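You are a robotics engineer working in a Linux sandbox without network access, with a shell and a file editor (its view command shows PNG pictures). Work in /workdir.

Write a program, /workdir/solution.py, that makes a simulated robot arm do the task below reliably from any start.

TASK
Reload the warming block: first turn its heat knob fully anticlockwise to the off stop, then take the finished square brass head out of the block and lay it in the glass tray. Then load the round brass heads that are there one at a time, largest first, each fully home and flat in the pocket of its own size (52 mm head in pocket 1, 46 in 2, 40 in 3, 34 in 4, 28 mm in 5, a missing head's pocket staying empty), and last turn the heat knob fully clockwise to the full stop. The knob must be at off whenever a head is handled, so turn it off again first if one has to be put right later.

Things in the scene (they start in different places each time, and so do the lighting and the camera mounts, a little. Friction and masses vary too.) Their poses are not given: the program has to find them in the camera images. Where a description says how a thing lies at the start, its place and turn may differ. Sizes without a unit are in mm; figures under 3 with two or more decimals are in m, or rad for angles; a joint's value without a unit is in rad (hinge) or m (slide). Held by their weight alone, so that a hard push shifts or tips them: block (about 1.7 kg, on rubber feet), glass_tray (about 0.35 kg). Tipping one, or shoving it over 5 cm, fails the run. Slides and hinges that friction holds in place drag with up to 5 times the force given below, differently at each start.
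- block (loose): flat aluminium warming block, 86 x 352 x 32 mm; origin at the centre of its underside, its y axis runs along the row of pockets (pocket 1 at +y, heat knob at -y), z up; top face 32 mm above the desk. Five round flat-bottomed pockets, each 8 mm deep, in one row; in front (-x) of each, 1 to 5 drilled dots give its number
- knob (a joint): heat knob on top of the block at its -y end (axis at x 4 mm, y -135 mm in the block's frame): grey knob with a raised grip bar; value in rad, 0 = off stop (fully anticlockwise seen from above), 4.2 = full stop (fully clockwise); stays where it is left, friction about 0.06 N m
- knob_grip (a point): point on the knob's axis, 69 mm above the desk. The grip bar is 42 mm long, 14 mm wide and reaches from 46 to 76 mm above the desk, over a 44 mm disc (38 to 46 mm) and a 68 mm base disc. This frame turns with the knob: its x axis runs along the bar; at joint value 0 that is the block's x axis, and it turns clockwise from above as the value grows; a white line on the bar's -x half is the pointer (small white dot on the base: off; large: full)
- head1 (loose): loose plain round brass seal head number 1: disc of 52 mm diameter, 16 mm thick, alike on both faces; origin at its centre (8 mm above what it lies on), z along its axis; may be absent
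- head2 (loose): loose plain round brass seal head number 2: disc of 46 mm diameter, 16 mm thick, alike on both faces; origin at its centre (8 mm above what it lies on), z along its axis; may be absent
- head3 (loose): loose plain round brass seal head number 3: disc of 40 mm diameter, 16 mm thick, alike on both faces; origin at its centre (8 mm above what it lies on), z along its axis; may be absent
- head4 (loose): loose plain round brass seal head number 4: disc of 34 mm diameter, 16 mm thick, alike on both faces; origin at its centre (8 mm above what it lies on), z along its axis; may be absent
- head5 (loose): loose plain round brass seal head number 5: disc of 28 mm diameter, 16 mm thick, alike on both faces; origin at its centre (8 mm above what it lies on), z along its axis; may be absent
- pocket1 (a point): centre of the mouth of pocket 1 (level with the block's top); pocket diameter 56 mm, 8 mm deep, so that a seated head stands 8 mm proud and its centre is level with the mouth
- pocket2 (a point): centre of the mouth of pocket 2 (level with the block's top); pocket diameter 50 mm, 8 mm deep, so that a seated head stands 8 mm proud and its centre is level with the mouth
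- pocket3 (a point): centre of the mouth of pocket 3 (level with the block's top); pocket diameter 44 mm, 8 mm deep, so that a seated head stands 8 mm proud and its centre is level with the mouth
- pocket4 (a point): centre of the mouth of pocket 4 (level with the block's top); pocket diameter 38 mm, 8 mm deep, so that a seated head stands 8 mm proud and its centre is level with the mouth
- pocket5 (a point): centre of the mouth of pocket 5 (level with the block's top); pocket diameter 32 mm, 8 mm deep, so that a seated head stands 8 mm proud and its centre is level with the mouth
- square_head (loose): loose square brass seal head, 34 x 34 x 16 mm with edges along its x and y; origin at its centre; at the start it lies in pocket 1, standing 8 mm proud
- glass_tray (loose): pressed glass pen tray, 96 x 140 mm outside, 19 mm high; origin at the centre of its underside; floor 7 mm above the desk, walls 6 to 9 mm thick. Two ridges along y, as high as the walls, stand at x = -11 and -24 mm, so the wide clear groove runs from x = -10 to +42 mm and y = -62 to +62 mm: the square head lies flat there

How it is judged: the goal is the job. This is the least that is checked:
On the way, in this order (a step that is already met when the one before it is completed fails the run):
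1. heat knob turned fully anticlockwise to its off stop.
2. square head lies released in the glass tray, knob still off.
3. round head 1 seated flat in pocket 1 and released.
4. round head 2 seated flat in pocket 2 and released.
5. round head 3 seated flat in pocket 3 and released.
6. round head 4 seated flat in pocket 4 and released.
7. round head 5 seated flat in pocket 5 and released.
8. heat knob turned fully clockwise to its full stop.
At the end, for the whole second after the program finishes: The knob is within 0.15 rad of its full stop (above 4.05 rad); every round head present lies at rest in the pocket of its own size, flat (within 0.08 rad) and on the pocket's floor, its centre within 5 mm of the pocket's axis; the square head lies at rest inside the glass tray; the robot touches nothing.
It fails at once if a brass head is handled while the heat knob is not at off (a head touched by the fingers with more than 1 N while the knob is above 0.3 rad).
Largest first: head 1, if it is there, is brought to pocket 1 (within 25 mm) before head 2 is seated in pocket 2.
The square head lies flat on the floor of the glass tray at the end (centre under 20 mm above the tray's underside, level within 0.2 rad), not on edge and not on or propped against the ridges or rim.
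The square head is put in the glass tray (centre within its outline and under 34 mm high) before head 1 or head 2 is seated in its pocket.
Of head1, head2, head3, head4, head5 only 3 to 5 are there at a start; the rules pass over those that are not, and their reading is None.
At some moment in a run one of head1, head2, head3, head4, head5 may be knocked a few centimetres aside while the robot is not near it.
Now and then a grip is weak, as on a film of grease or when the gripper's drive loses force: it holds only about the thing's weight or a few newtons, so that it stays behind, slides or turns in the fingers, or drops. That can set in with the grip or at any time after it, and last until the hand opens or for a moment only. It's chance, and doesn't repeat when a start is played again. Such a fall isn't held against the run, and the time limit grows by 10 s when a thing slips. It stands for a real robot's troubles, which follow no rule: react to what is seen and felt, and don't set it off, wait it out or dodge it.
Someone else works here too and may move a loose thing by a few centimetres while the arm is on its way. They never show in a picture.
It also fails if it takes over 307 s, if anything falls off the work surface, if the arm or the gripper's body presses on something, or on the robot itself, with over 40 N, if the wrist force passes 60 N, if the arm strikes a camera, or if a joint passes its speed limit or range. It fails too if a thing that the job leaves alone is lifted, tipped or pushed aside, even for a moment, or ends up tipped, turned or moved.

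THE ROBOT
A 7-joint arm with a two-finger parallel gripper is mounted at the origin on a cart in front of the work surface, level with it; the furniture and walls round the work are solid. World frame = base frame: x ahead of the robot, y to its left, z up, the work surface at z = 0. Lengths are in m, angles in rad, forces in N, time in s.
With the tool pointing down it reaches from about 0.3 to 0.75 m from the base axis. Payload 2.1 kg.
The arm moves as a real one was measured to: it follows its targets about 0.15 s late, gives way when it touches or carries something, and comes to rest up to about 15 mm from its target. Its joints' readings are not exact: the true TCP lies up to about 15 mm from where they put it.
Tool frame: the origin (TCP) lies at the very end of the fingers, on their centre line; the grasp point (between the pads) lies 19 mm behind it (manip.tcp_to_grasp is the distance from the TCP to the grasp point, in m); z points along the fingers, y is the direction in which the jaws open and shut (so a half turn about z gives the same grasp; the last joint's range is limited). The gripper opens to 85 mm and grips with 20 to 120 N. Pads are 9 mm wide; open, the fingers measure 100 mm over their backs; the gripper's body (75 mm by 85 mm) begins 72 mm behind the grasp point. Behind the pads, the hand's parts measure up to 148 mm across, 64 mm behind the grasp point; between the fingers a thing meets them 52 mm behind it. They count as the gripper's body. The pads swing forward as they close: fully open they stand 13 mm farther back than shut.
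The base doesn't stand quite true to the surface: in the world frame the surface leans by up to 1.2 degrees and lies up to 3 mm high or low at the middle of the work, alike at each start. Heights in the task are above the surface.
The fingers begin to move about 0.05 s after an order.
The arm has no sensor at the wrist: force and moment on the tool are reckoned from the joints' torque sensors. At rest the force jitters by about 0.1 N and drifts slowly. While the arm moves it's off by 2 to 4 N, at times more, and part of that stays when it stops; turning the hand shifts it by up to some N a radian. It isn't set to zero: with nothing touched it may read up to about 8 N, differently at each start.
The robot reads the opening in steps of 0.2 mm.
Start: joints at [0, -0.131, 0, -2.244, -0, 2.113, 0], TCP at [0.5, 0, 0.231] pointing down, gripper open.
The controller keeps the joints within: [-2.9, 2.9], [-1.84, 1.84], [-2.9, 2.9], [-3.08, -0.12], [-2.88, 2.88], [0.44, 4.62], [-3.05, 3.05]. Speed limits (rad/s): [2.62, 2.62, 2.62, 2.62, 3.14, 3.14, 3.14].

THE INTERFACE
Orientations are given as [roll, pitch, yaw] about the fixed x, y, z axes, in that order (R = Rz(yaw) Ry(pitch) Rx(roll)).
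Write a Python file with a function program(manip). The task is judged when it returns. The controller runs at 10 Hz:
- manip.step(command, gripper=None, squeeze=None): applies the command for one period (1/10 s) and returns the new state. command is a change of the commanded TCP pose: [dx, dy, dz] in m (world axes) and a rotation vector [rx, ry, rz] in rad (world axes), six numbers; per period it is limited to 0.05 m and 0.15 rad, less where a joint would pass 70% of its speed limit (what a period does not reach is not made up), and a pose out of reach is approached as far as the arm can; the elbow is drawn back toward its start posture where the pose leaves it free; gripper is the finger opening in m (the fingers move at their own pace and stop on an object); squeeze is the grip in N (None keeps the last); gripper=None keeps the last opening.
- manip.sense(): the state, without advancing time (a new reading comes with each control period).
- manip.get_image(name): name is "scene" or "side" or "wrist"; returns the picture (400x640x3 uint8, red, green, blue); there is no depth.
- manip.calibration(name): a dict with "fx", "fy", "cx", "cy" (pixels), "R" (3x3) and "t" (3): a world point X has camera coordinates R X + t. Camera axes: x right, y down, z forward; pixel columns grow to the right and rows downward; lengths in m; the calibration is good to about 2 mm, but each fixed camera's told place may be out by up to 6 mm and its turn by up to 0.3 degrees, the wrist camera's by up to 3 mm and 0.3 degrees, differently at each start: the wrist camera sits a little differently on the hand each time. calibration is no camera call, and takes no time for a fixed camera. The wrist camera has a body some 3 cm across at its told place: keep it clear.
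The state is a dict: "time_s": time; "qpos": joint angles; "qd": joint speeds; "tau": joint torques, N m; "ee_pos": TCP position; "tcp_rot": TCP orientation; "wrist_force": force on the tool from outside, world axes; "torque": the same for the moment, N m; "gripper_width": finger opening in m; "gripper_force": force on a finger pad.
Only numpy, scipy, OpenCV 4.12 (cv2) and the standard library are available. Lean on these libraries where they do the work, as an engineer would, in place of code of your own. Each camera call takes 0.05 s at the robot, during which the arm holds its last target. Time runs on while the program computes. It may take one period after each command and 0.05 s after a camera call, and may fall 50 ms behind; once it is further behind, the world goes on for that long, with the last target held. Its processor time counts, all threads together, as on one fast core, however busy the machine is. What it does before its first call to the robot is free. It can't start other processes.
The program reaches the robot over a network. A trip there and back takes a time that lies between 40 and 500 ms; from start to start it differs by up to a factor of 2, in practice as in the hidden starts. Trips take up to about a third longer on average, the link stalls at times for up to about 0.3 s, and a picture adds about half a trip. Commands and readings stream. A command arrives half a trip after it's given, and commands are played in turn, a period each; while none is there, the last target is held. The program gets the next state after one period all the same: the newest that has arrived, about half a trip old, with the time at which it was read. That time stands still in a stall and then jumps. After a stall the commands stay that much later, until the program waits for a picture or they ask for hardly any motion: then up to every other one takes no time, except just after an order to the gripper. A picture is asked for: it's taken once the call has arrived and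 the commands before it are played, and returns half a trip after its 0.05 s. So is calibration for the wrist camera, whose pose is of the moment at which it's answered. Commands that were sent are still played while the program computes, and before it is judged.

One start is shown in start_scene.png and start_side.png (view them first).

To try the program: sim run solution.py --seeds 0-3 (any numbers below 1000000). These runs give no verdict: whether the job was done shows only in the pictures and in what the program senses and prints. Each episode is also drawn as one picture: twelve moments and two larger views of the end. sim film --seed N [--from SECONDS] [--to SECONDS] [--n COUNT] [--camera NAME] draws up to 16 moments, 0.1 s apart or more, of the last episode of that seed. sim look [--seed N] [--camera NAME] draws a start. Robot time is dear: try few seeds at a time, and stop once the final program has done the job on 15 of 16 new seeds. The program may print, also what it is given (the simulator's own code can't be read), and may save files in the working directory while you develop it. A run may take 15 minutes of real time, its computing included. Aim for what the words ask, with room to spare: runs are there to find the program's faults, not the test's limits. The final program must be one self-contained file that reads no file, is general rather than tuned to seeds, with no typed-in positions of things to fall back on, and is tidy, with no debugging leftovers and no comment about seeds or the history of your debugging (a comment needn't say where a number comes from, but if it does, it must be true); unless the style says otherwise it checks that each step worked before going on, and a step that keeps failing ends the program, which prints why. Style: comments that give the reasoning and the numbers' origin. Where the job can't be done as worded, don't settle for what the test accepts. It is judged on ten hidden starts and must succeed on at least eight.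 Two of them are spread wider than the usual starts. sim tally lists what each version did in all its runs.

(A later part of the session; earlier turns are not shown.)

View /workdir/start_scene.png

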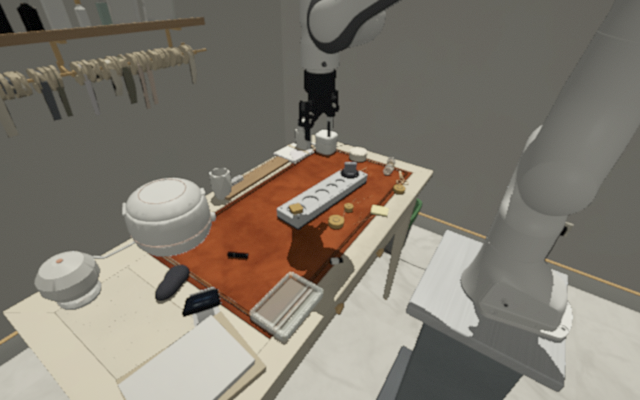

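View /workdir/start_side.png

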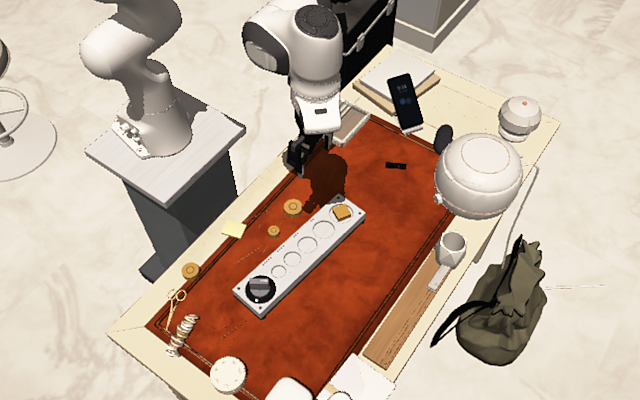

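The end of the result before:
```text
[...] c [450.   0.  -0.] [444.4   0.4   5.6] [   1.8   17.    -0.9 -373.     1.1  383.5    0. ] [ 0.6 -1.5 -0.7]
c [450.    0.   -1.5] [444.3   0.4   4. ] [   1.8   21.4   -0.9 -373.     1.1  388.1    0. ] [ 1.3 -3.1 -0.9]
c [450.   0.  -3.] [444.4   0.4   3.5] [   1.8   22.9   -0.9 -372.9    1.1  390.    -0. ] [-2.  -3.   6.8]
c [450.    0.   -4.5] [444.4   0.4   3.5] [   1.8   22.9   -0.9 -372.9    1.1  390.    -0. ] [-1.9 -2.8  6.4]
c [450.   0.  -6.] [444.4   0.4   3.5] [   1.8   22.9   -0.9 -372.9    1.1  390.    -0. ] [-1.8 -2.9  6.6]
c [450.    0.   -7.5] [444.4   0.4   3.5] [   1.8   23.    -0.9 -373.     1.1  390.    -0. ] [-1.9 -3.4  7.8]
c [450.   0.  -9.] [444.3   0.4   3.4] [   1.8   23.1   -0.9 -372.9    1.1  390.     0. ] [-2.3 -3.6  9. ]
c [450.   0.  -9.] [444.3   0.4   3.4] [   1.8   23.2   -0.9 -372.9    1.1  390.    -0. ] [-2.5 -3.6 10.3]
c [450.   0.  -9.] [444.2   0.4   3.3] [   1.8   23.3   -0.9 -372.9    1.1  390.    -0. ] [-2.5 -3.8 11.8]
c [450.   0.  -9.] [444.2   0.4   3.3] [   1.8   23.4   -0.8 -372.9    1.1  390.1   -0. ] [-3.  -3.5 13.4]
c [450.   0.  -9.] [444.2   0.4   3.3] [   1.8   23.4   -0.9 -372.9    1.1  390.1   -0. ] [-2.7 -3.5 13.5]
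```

```bash
cd /workdir; cat > t4.py <<'E'
import pickle,numpy as np
from scipy.spatial.transform import Rotation as Rot
np.set_printoptions(precision=1,suppress=True,linewidth=170)
DH=[(0,.333,0),(0,0,-1),(0,.316,1),(.0825,0,1),(-.0825,.384,-1),(0,0,1),(.088,0,1)]
def fk(q):
    T=np.eye(4);ax=[];o=[]
    for (a,d,al),t in zip(DH,q):
        ca,sa,c,s=np.cos(al*np.pi/2),np.sin(al*np.pi/2),np.cos(t),np.sin(t)
        T=T@np.array([[c,-s,0,a],[s*ca,c*ca,-sa,-d*sa],[s*sa,c*sa,ca,d*ca],[0,0,0,1]]);ax.append(T[:3,2]);o.append(T[:3,3])
    return T,np.array(ax),np.array(o)
def dq(s,p,R):
    T,ax,o=fk(s['qpos']);J=np.vstack([np.cross(ax,s['ee_pos']-o).T,ax.T])
    return np.linalg.pinv(J)@np.r_[p-s['ee_pos'],(R*Rot.from_euler('xyz',s['tcp_rot']).inv()).as_rotvec()]
sh,log=pickle.load(open('d/ex2.pkl','rb'))
R0=Rot.from_euler('x',np.pi)
for c,s,t in log[::100]:
    T=fk(s['qpos'])[0];print(T[:3,:3].T@(s['ee_pos']-T[:3,3])*1e3,Rot.from_matrix(T[:3,:3].T@Rot.from_euler('xyz',s['tcp_rot']).as_matrix()).as_rotvec()*1e3)
for i in range(3,len(log)):
    c,s,t=log[i]
    if np.allclose(c,log[i-3][0]) and (i==len(log)-1 or not np.allclose(c,log[i+1][0])): print(i,t,dq(s,c[:3],R0)*1e3)
sh,log=pickle.load(open('d/ex1_0.pkl','rb'));W=[s for s in sh if s[0]=='wrist'][1:]
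R1=Rot.from_euler('xyz',sh[0][3]['tcp_rot'])
for s,(p,y) in zip(W,[([.5,0,.35],0),([.5,.2,.35],0),([.5,-.2,.35],0),([.6,0,.25],0),([.6,0,.15],0),([.6,0,.15],0),([.6,0,.15],0),([.5,0,.15],1.2),([.5,0,.15],-1.2),([.4,.25,.2],0)]):
    print(dq(s[3],np.array(p),Rot.from_euler('z',y)*R0)*1e3,s[3]['qpos']*1e3)
E
python3 t4.py
```

```text
[  0.   -0.  298.4] [ 0.  0. -0.]
[ -0.   -0.  298.4] [ 0. -0.  0.]
[  0.   -0.  298.4] [ 0. -0.  0.]
[  0.   -0.  298.4] [0. 0. 0.]
[  0.   -0.  298.4] [ 0. -0.  0.]
16  [-0.  -4.3 -0.   0.2  0.   7.9 -0. ]
30 r0 [ 0.   5.6  0.  11.5 -0.  -2.8 -0. ]
54 r0 [  0.  -25.4   0.  -25.8   0.   18.3  -0. ]
68 r0 [ 0.   0.7  0.   4.4 -0.   7.9 -0. ]
82 r1 [ 3.4  0.9  0.2  4.7 -0.9  7.8 18.8]
106 r1 [ -3.5   0.9  -0.    4.7   1.6   7.8 -19.3]
120 r1 [ 1.4  0.7  1.2  4.4 -0.4  7.9  0.3]
134 r2 [  1.4 -14.    1.2  -0.8  -0.4 -15.7   0.3]
158 r2 [  1.4  -6.5   1.2 -13.2  -0.4  27.6   0.3]
172 r2 [  1.4 -14.3   1.2  -6.9  -0.4   3.7   0.3]
191  [  1.3 -23.2   1.2 -22.4  -0.3  22.4   0.2]
229 c [ 1.4 31.7  1.  -3.2 -0.8 54.4  0.6]
244  [ -0.4 -14.2  -0.5  -4.   -0.9 -20.5  -0.2]
284 c [-0.4 41.5 -0.4  5.7 -0.3 52.9 -0.6]
299  [ -1.4 -13.3  -1.6  -3.5  -0.8 -20.1  -0.2]
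340 c [-1.4 36.7 -1.4  6.6 -0.3 46.9 -0.7]
355  [ -1.3 -12.1  -1.5  -2.9  -0.8 -18.9  -0.2]
402 c [-1.4 41.2 -1.2  9.1 -0.1 48.7 -0.8]
418  [ -1.5  -7.1  -1.3   0.3  -1.3 -16.7   0.1]
[  0.    4.8   0.   13.9  -0.  -25.9   0. ] [   -0.   -200.9    -0.  -2019.3     0.   1835.2    -0. ]
[  0.    8.8   1.5  19.2   1.2 -31.   22. ] [  231.1   -87.2   142.3 -1894.4    10.1  1828.5   349.9]
[ -0.1   8.   -2.6  12.6   9.5  -8.9 -21. ] [ -181.2   -87.   -189.  -1887.8   -24.9  1806.6  -347.9]
[ 1.6  2.6 -0.6  4.   1.1  9.2 21.1] [  -42.7   146.6    44.1 -1855.     -8.1  1990.8   -16.4]
[  3.4 -15.3  -2.  -18.9  -1.2  22.1  22.6] [  -32.7   265.2    32.7 -1962.4    -8.1  2209.    -16.4]
[  2.9 -15.3  -1.5 -18.8   0.8  22.   21.3] [  -26.1   265.2    25.9 -1962.4    -8.1  2209.    -16.4]
[  2.6 -15.3  -1.3 -18.8   1.9  22.   20.5] [  -22.4   265.2    22.  -1962.4    -8.1  2209.    -16.4]
[ -0.5 -22.3  -0.5 -28.3   8.7  36.2 -21.6] [  -37.3    -0.5    38.3 -2318.1    -8.1  2287.4 -1178.6]
[  0.8 -22.2   0.8 -27.6   9.4  32.7  17.8] [  -37.3    -0.5    35.4 -2318.6    -8.1  2290.8  1181.2]
[  2.   -2.6  -3.8   9.2   9.  -29.5 -20.7] [  410.1  -178.    147.1 -2390.2    23.2  2231.6   554.7]
```

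```bash
cd /workdir; cat > t5.py <<'E'
exec(open('t4.py').read().split("for c,s,t in log[::100]")[0])
np.set_printoptions(precision=2,suppress=True,linewidth=170)
def Jf(s):
    T,ax,o=fk(s['qpos']);return np.vstack([np.cross(ax,s['ee_pos']-o).T,ax.T])
for kx in (400,750):
  print(kx)
  def tq(s,p,R):
    J=Jf(s);return (J.T@np.diag([kx]*3+[15]*3)@J+np.diag([40,30,50,25,35,25,10]))@dq(s,p,R)
  sh,log=pickle.load(open('d/ex2.pkl','rb'))
  for i in range(3,len(log)):
    c,s,t=log[i]
    if np.allclose(c,log[i-3][0]) and (i==len(log)-1 or not np.allclose(c,log[i+1][0])): print(i,t,tq(s,c[:3],R0),np.sign(np.round(s['qpos']-log[i-5][1]['qpos'],3)), (Jf(s).T@np.r_[s['wrist_force']-[0,-2.5,-1],0,0,0])[[1,3,5]] if t=='c' else '')
  sh,log=pickle.load(open('d/ex1_0.pkl','rb'));W=[s for s in sh if s[0]=='wrist'][1:]
  for s,(p,y) in zip(W,[([.5,0,.35],0),([.5,.2,.35],0),([.5,-.2,.35],0),([.6,0,.25],0),([.6,0,.15],0),([.6,0,.15],0),([.6,0,.15],0),([.5,0,.15],1.2),([.5,0,.15],-1.2),([.4,.25,.2],0)]):
    print(tq(s[3],np.array(p),Rot.from_euler('z',y)*R0))
E
python3 t5.py
```

```text
400
16  [-0.   -1.29 -0.    1.4   0.    0.89  0.  ] [0. 0. 0. 1. 0. 0. 0.] 
30 r0 [ 0.   -0.53  0.    1.37  0.    0.49 -0.  ] [0. 1. 0. 1. 0. 0. 0.] 
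54 r0 [ 0.   -1.84  0.   -0.09  0.    0.6  -0.  ] [ 0. -1.  0. -1.  0.  0.  0.] 
68 r0 [ 0.   -1.01  0.    1.56 -0.    0.98 -0.  ] [0. 0. 0. 1. 0. 0. 0.] 
82 r1 [ 0.32 -1.01  0.21  1.59  0.22  0.99  0.41] [1. 0. 1. 0. 0. 0. 0.] 
106 r1 [-0.28 -1.01 -0.16  1.59 -0.18  0.99 -0.41] [-1.  0. -1.  0.  0.  0.  0.] 
120 r1 [ 0.39 -1.01  0.42  1.56  0.04  0.98 -0.04] [1. 0. 1. 0. 0. 0. 0.] 
134 r2 [ 0.4  -1.52  0.42  0.5   0.04 -0.48 -0.04] [ 0. -1.  0.  1.  0.  0.  0.] 
158 r2 [ 0.4  -0.87  0.42  0.66  0.04  1.37 -0.04] [0. 1. 0. 0. 0. 1. 0.] 
172 r2 [ 0.4  -1.82  0.42  1.01  0.04  0.52 -0.04] [ 0. -1.  0.  0.  0.  0.  0.] 
191  [ 0.29 -1.91  0.32  0.45 -0.01  1.08 -0.04] [ 0. -1.  0.  0.  0.  0.  0.] 
229 c [ 0.29  2.06  0.31 -0.13 -0.05  1.77 -0.03] [0. 0. 0. 0. 0. 0. 0.] [-5.43  2.19  0.08]
244  [-0.1  -0.35 -0.12 -0.85 -0.05 -1.07 -0.  ] [ 0.  0.  0. -1.  0.  0.  0.] 
284 c [-0.09  2.42 -0.1   0.34 -0.02  1.86 -0.01] [0. 0. 0. 0. 0. 0. 0.] [-5.53  2.71  0.39]
299  [-0.35 -0.31 -0.38 -0.83 -0.04 -1.04  0.03] [0. 0. 0. 0. 0. 0. 0.] 
340 c [-0.33  1.9  -0.38  0.66 -0.    1.79  0.02] [0. 0. 0. 0. 0. 0. 0.] [-5.01  2.25  0.26]
355  [-0.33 -0.28 -0.36 -0.75 -0.04 -0.97  0.03] [ 0.  0.  0. -1.  0.  0.  0.] 
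402 c [-0.3   2.18 -0.34  0.7   0.    1.84  0.02] [0. 0. 0. 0. 0. 0. 0.] [-5.74  2.56  0.35]
418  [-0.33 -0.09 -0.33 -0.57 -0.09 -0.87  0.03] [ 0.  1.  0. -1.  0.  0.  0.] 
[ 0.   -0.02  0.    0.06  0.   -1.22  0.  ]
[-0.04  0.18  0.03  0.12  0.28 -1.39  0.53]
[ 0.45  0.07  0.32  0.6   0.5  -0.09 -0.45]
[-0.04 -0.48 -0.13  1.1   0.26  0.92  0.52]
[-0.02 -1.43 -0.24  0.39  0.16  0.99  0.53]
[ 0.04 -1.44 -0.13  0.4   0.27  0.99  0.52]
[ 0.07 -1.44 -0.07  0.41  0.34  0.99  0.51]
[ 0.38 -1.61  0.38  0.27  0.28  1.53 -0.44]
[ 0.16 -1.5   0.17  0.1   0.77  1.31  0.51]
[ 0.49 -0.06  0.18 -0.31  0.35 -1.39 -0.41]
750
16  [-0.   -2.14 -0.    2.46  0.    1.34  0.  ] [0. 0. 0. 1. 0. 0. 0.] 
30 r0 [ 0.   -1.11  0.    2.27  0.    0.94 -0.  ] [0. 1. 0. 1. 0. 0. 0.] 
54 r0 [ 0.   -2.56  0.    0.16  0.    0.49 -0.  ] [ 0. -1.  0. -1.  0.  0.  0.] 
68 r0 [ 0.   -1.75  0.    2.68 -0.    1.51 -0.  ] [0. 0. 0. 1. 0. 0. 0.] 
82 r1 [ 0.66 -1.76  0.58  2.72  0.32  1.53  0.41] [1. 0. 1. 0. 0. 0. 0.] 
106 r1 [-0.59 -1.76 -0.49  2.72 -0.27  1.53 -0.41] [-1.  0. -1.  0.  0.  0.  0.] 
120 r1 [ 0.66 -1.75  0.69  2.67  0.11  1.51 -0.04] [1. 0. 1. 0. 0. 0. 0.] 
134 r2 [ 0.67 -2.51  0.7   1.    0.11 -0.52 -0.04] [ 0. -1.  0.  1.  0.  0.  0.] 
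158 r2 [ 0.66 -1.18  0.7   1.26  0.11  1.69 -0.04] [0. 1. 0. 0. 0. 1. 0.] 
172 r2 [ 0.67 -2.9   0.7   1.9   0.11  0.75 -0.04] [ 0. -1.  0.  0.  0.  0.  0.] 
191  [ 0.47 -2.66  0.5   1.03  0.02  1.22 -0.04] [ 0. -1.  0.  0.  0.  0.  0.] 
229 c [ 0.47  3.28  0.5  -0.42 -0.03  1.87 -0.03] [0. 0. 0. 0. 0. 0. 0.] [-5.43  2.19  0.08]
244  [-0.18 -0.41 -0.2  -1.38 -0.06 -1.42 -0.  ] [ 0.  0.  0. -1.  0.  0.  0.] 
284 c [-0.16  3.66 -0.18  0.29 -0.03  2.11 -0.01] [0. 0. 0. 0. 0. 0. 0.] [-5.53  2.71  0.39]
299  [-0.57 -0.37 -0.62 -1.34 -0.07 -1.38  0.03] [0. 0. 0. 0. 0. 0. 0.] 
340 c [-0.54  2.82 -0.62  0.87 -0.02  2.12  0.02] [0. 0. 0. 0. 0. 0. 0.] [-5.01  2.25  0.26]
355  [-0.54 -0.34 -0.59 -1.21 -0.07 -1.28  0.03] [ 0.  0.  0. -1.  0.  0.  0.] 
402 c [-0.5   3.23 -0.57  0.9  -0.01  2.16  0.02] [0. 0. 0. 0. 0. 0. 0.] [-5.74  2.56  0.35]
418  [-0.55 -0.11 -0.54 -0.94 -0.14 -1.15  0.03] [ 0.  1.  0. -1.  0.  0.  0.] 
[ 0.   -0.38  0.    0.04  0.   -1.5   0.  ]
[ 0.2  -0.16  0.27  0.08  0.4  -1.66  0.53]
[ 0.65 -0.11  0.52  0.91  0.59  0.07 -0.45]
[ 0.14 -0.84  0.06  1.83  0.33  1.38  0.52]
[ 0.1  -2.03 -0.11  0.9   0.2   1.13  0.53]
[ 0.23 -2.05  0.08  0.92  0.34  1.14  0.52]
[ 0.3  -2.06  0.18  0.93  0.41  1.14  0.51]
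[ 0.53 -2.04  0.53  0.74  0.33  1.68 -0.44]
[ 0.56 -1.88  0.57  0.43  0.91  1.38  0.51]
[ 0.66 -0.29  0.34 -0.56  0.41 -1.74 -0.41]
```

```bash
cd /workdir; cat > ex3.py <<'E'
import numpy as np, pickle
def program(m):
    log=[];shots=[];cur=np.r_[.5,0,.231,0,0,0]
    from scipy.spatial.transform import Rotation as Rot
    def to(x):
        d=np.r_[x[:3]-cur[:3],(Rot.from_rotvec(x[3:])*Rot.from_rotvec(cur[3:]).inv()).as_rotvec()];cur[:]=x;log.append((cur.copy(),m.step(d)))
    def go(p,w=7):
        a=cur.copy();p=np.r_[p,0,0,0];n=int(np.linalg.norm(p[:3]-a[:3])/.022)+5
        for u in np.linspace(0,1,n+1)[1:]: to(a+(p-a)*(3*u*u-2*u**3))
        for i in range(w): to(p)
    def shot(): shots.append(('wrist',m.get_image('wrist'),m.calibration('wrist'),m.sense()))
    shot()
    for p in ([.42,-.2,.33],[.42,.2,.33],[.62,0,.33]): go(p);shot()
    rng=np.random.default_rng(0)
    for p in ([.6,0,.15],[.42,-.1,.15]):
        go(p);shot();w=rng.uniform(.08,.22,(2,6));A=np.array([.008,.008,.008,.025,.025,.03])
        for k in range(130): to(np.r_[p,0,0,0]+A*(np.sin(w[0]*k)-np.sin(w[1]*k*.6)))
    pickle.dump((shots,log),open('d/ex3.pkl','wb'))
E
sim run ex3.py --seeds 6
cat > t6.py <<'E'
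exec(open('t4.py').read().split("for c,s,t in log[::100]")[0])
from scipy.optimize import least_squares
np.set_printoptions(precision=3,suppress=True,linewidth=170)
def Jf(s):
    T,ax,o=fk(s['qpos']);return np.vstack([np.cross(ax,s['ee_pos']-o).T,ax.T])
sh,log=pickle.load(open('d/ex3.pkl','rb'))
for name,L in (('a',log[-280:-155]),('b',log[-125:]),('ab',log[-280:-155]+log[-125:])):
  E=[];V=[];JJ=[]
  for i in range(3,len(L)-1):
    s=L[i][1];c=L[i-2][0]
    if np.abs(L[i+1][0]-L[i-3][0]).max()>.06 or abs(L[i+1][1]['time_s']-L[i-1][1]['time_s']-.2)>.04: continue
    E.append(dq(s,c[:3],Rot.from_rotvec(c[3:])*R0));V.append((L[i+1][1]['qpos']-L[i-1][1]['qpos'])/.2);JJ.append(Jf(s))
  E,V,JJ=map(np.array,(E,V,JJ));M=abs(V)>.008
  def f(p):
    K=np.einsum('nij,i,nik->njk',JJ,np.repeat(p[:2],3),JJ)+np.diag([40,30,50,25,35,25,10]);K=K
    t=np.einsum('njk,nk->nj',K,E-p[2]*V)-p[3:10]*np.sign(V)-p[10:17]
    return (t/np.einsum('njj->nj',K))*M*1e3
  r=least_squares(lambda p:f(p).ravel(),np.r_[400,15,0,np.ones(7),np.zeros(7)],x_scale='jac');p=r.x
  print(name,p[:3],p[3:10],p[10:],np.sqrt((f(p)**2).sum(0)/M.sum(0)),M.sum(0))
  for j in range(7):
    A=np.c_[np.delete(E,j,1),V[:,j],np.sign(V[:,j]),np.ones(len(E))*1][M[:,j]]
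    if j in(1,3,5): A=np.c_[E[:,[k for k in (1,3,5) if k!=j]],V[:,j],np.sign(V[:,j]),np.ones(len(E))*1][M[:,j]]
    x=np.linalg.lstsq(A,E[M[:,j],j],rcond=None)[0];print('   ',j,x,np.std(A@x-E[M[:,j],j])*1e3)
E
python3 t6.py
```

```text
seed 6: ran (41.15 s)
  peaks (forces smoothed over 0.04 s; joint_speed as a share of its limit): {'wrist_N': 2.59, 'joint_speed': 0.24}; upsets: ['head1 knocked at 19.8 s']
seed 6 drawn, picture: /workdir/pics/film_3_6.png
1 run
a [484.209  15.812   0.222] [-0.54   1.181  0.65   0.11   1.039  1.329  0.497] [ 0.02  -1.389 -0.282  0.436  0.082 -0.072  0.026] [1.007 1.548 2.832 1.103 1.494 1.817 2.905] [58 46 28 70 52 53 66]
    0 [-0.066  0.46   0.043 -0.17   0.027  0.165  0.129  0.001  0.   ] 0.7125833717174455
    1 [ 0.715  0.196  0.031  0.003 -0.006] 0.7060362650421063
    2 [-0.466  0.188 -0.251 -0.006 -0.147 -0.034  0.004  0.002 -0.   ] 0.21377090074705682
    3 [ 0.965 -0.36   0.012  0.001  0.003] 1.4271481577986365
    4 [-0.429 -0.235 -1.722  0.175  0.011 -0.244  0.096  0.021  0.001] 0.9459445908178707
    5 [ 1.213 -1.214  0.115  0.019  0.003] 1.928462305873079
    6 [ 1.506 -1.392 -2.284  1.305  0.308  0.348  0.095  0.014 -0.007] 1.3922608048666978
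b [320.451   7.971   0.084] [87.041  0.835  0.101  0.355  0.944  1.263  0.43 ] [86.988 -0.737 -0.152  0.281 -0.124 -0.027  0.069] [4.048 1.909 1.052 3.438 1.273 1.2   2.424] [31 69 60 86 47 58 45]
    0 [-0.159  0.635  0.162  0.25   0.027 -0.161 -0.085  0.002 -0.002] 0.23947302616136745
    1 [ 0.69   0.29   0.066  0.008 -0.007] 1.72643906398056
    2 [ 0.452 -0.021  0.038 -0.251  0.017  0.149  0.097 -0.001 -0.001] 0.4397033234334922
    3 [ 0.747 -0.278 -0.008  0.004  0.004] 1.4858967722974186
    4 [ 0.119  0.146 -0.885 -0.167 -0.068 -0.022  0.095  0.014 -0.001] 0.6946957588153369
    5 [ 0.94  -1.423  0.032  0.015  0.003] 0.9911132166285344
    6 [ 0.837 -0.239 -0.207  0.312 -0.623  0.132  0.185  0.021  0.002] 1.0555701910110566
ab [335.366  11.265   0.135] [-0.097  0.912  0.084  0.256  0.969  1.303  0.478] [-0.032 -0.834 -0.133  0.304 -0.026 -0.045  0.056] [2.79  2.545 2.501 3.206 2.566 2.032 3.351] [ 89 115  88 156  99 111 111]
    0 [-0.167 -0.851  0.252 -0.038  0.166  0.049  0.127  0.002  0.   ] 1.6939385944080985
    1 [ 0.665  0.264  0.086  0.007 -0.007] 2.345415015077633
    2 [-0.734  0.197 -0.178 -0.048 -0.088  0.024  0.07   0.002 -0.001] 1.2488649307940505
    3 [ 1.019 -0.442 -0.039 -0.002  0.006] 3.180431014544409
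    4 [-0.06   0.086  0.04  -0.1   -0.014 -0.141  0.146  0.017  0.001] 2.396464231529314
    5 [ 0.612 -0.892  0.075  0.02  -0.   ] 3.3583725732324363
    6 [-0.073 -0.302 -0.211  0.37  -0.382  0.096  0.182  0.021  0.   ] 2.4271145011896436
```

```bash
cd /workdir; cat > t7.py <<'E'
exec(open('t4.py').read().split("sh,log=")[0])
np.set_printoptions(precision=2,suppress=True,linewidth=170)
def JK(q):
    T,ax,o=fk(q);p=T[:3,3]+.2984*T[:3,2];J=np.vstack([np.cross(ax,p-o).T,ax.T]);return J,J.T@np.diag([400]*3+[15]*3)@J+np.diag([40,30,50,25,35,25,10])
F=np.array([.35,.8,.35,.7,.9,1.2,.48])
Q=[np.array([-.03,.35,.03,-2.0,0,2.35,0]),np.array([-.2,.1,-.2,-2.5,0,2.6,-.4]),np.array([.1,.55,.1,-1.7,0,2.25,.2])]
def run(ctrl,seed):
    rng=np.random.default_rng(seed);J,K=JK(Q[seed%3]);Ji=np.linalg.pinv(J);f=F*rng.uniform(.7,1.3,7);b=np.array([0,1.2,0,-.6,0,0,0])*rng.uniform(0,1.3)+J[2]*-rng.uniform(0,2.8)
    D=K*.1;q=np.zeros(7);v=np.zeros(7);cq=[np.zeros(6)]*2;c=ctrl(J,K)
    d=np.r_[rng.uniform(-.03,.03,2),-.03,0,0,0];ref=[d*(3*u*u-2*u**3) for u in np.linspace(0,1,10)]+[d]*15
    d2=d+np.r_[rng.uniform(-.003,.003,2),0,0,0,0];ref+=[d2]*15+[d2+[0,0,-.0015*k,0,0,0] for k in range(12)]
    E=[];x=np.zeros(6)
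    for i,r in enumerate(ref):
        cq.append(c(ref[:i+1],x));x=J@q
        for s in range(5):
            t=K@(Ji@cq[-1 if s>1 else -2]-q)+b
            for it in range(8):
                for j in range(7):
                    a=t[j]-D[j]@v+D[j,j]*v[j];v[j]=np.sign(a)*max(abs(a)-f[j],0)/D[j,j]
            q=q+v*.02
            if s==2:x=J@q
        E.append(np.r_[np.linalg.norm((J@q-r)[:2]),abs(J@q-r)[2],np.linalg.norm((J@q-r)[3:5])])
    return np.array(E)*1e3
def mk(ki,kf,eps,kr=.0,kp=0):
    def ctrl(J,K):
        I=np.zeros(6);Ji=np.linalg.pinv(J);Ki=np.linalg.inv(K)
        def c(ref,x):
            e=ref[max(len(ref)-4,0)]-x; en=ref[-1]-x
            I[:3]+=ki*np.clip(e[:3],-.004,.004);I[3:]+=kr*e[3:]
            if kr==0: en=en*[1,1,1,0,0,0]
            return ref[-1]+I+kp*e*[1,1,1,0,0,0]+J@Ki@(kf*F*np.clip(Ji@en/eps,-1,1))
        return c
    return ctrl
for a in [(0,0,1),(.2,0,1),(.3,0,1),(.4,0,1),(.3,0,1,0,.4),(.4,0,1,0,.5),(.3,0,1,.2,.4),(.2,.5,.003,.15),(.2,.7,.003,.15),(.2,.7,.006,.15),(.15,.8,.004,.1),(.3,.6,.006,.2),(.3,.6,.006,.2,.3),(.25,.5,.003,0)]:
    E=np.array([run(mk(*a),s) for s in range(24)]);P=np.percentile(E,90,axis=0)
    print(a,'xy',P[[14,19,24,30,34,39,44,48,51],0],'z',P[[14,19,24,39],1],'rot',P[[24,39],2])
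E
python3 t7.py
```

```text
(0, 0, 1) xy [6.6  6.6  6.6  6.47 6.46 6.46 6.32 5.91 5.59] z [2.87 2.87 2.87 2.56] rot [24.14 24.22]
(0.2, 0, 1) xy [1.55 0.27 0.13 2.25 1.61 1.   0.9  1.5  1.14] z [1.37 0.21 0.03 1.3 ] rot [23.96 24.07]
(0.3, 0, 1) xy [0.52 0.25 0.25 2.01 1.17 0.7  1.23 1.74 1.06] z [0.52 0.24 0.24 1.32] rot [23.6  23.96]
(0.4, 0, 1) xy [0.55 0.67 0.67 1.87 0.66 0.37 1.72 1.68 1.03] z [0.55 0.78 0.68 0.53] rot [22.86 22.46]
(0.3, 0, 1, 0, 0.4) xy [0.66 0.2  0.11 1.7  1.1  0.76 0.97 1.42 0.84] z [0.53 0.15 0.04 1.21] rot [23.55 24.25]
(0.4, 0, 1, 0, 0.5) xy [0.28 0.21 0.18 1.4  0.88 0.56 1.25 1.2  0.67] z [0.22 0.11 0.06 0.78] rot [23.62 24.18]
(0.3, 0, 1, 0.2, 0.4) xy [0.66 0.66 0.38 1.3  1.1  0.65 0.88 1.27 1.19] z [0.55 0.3  0.6  0.86] rot [3.16 2.21]
(0.2, 0.5, 0.003, 0.15) xy [1.59 0.8  0.59 1.44 0.84 0.75 0.98 1.05 0.83] z [1.25 0.72 0.45 0.98] rot [2.63 2.33]
(0.2, 0.7, 0.003, 0.15) xy [1.59 0.92 0.68 1.26 0.82 0.6  0.99 0.8  0.58] z [1.4  0.84 0.52 0.61] rot [2.33 1.61]
(0.2, 0.7, 0.006, 0.15) xy [2.03 1.13 0.74 1.54 0.97 0.77 1.16 1.35 1.04] z [1.73 0.93 0.64 0.85] rot [3.29 1.87]
(0.15, 0.8, 0.004, 0.1) xy [2.01 1.26 0.95 1.3  0.87 0.71 0.89 0.9  0.74] z [1.24 1.09 0.79 0.68] rot [3.12 2.19]
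(0.3, 0.6, 0.006, 0.2) xy [1.18 0.7  0.39 1.52 1.03 0.83 1.29 1.22 0.73] z [1.19 0.57 0.37 0.98] rot [2.69 2.42]
(0.3, 0.6, 0.006, 0.2, 0.3) xy [1.09 0.73 0.41 1.21 0.98 0.71 1.12 0.9  0.68] z [1.02 0.65 0.4  0.85] rot [2.78 1.74]
(0.25, 0.5, 0.003, 0) xy [1.19 0.52 0.35 1.41 0.79 0.66 0.8  0.89 0.61] z [1.1  0.53 0.3  0.73] rot [16.99 17.82]
```

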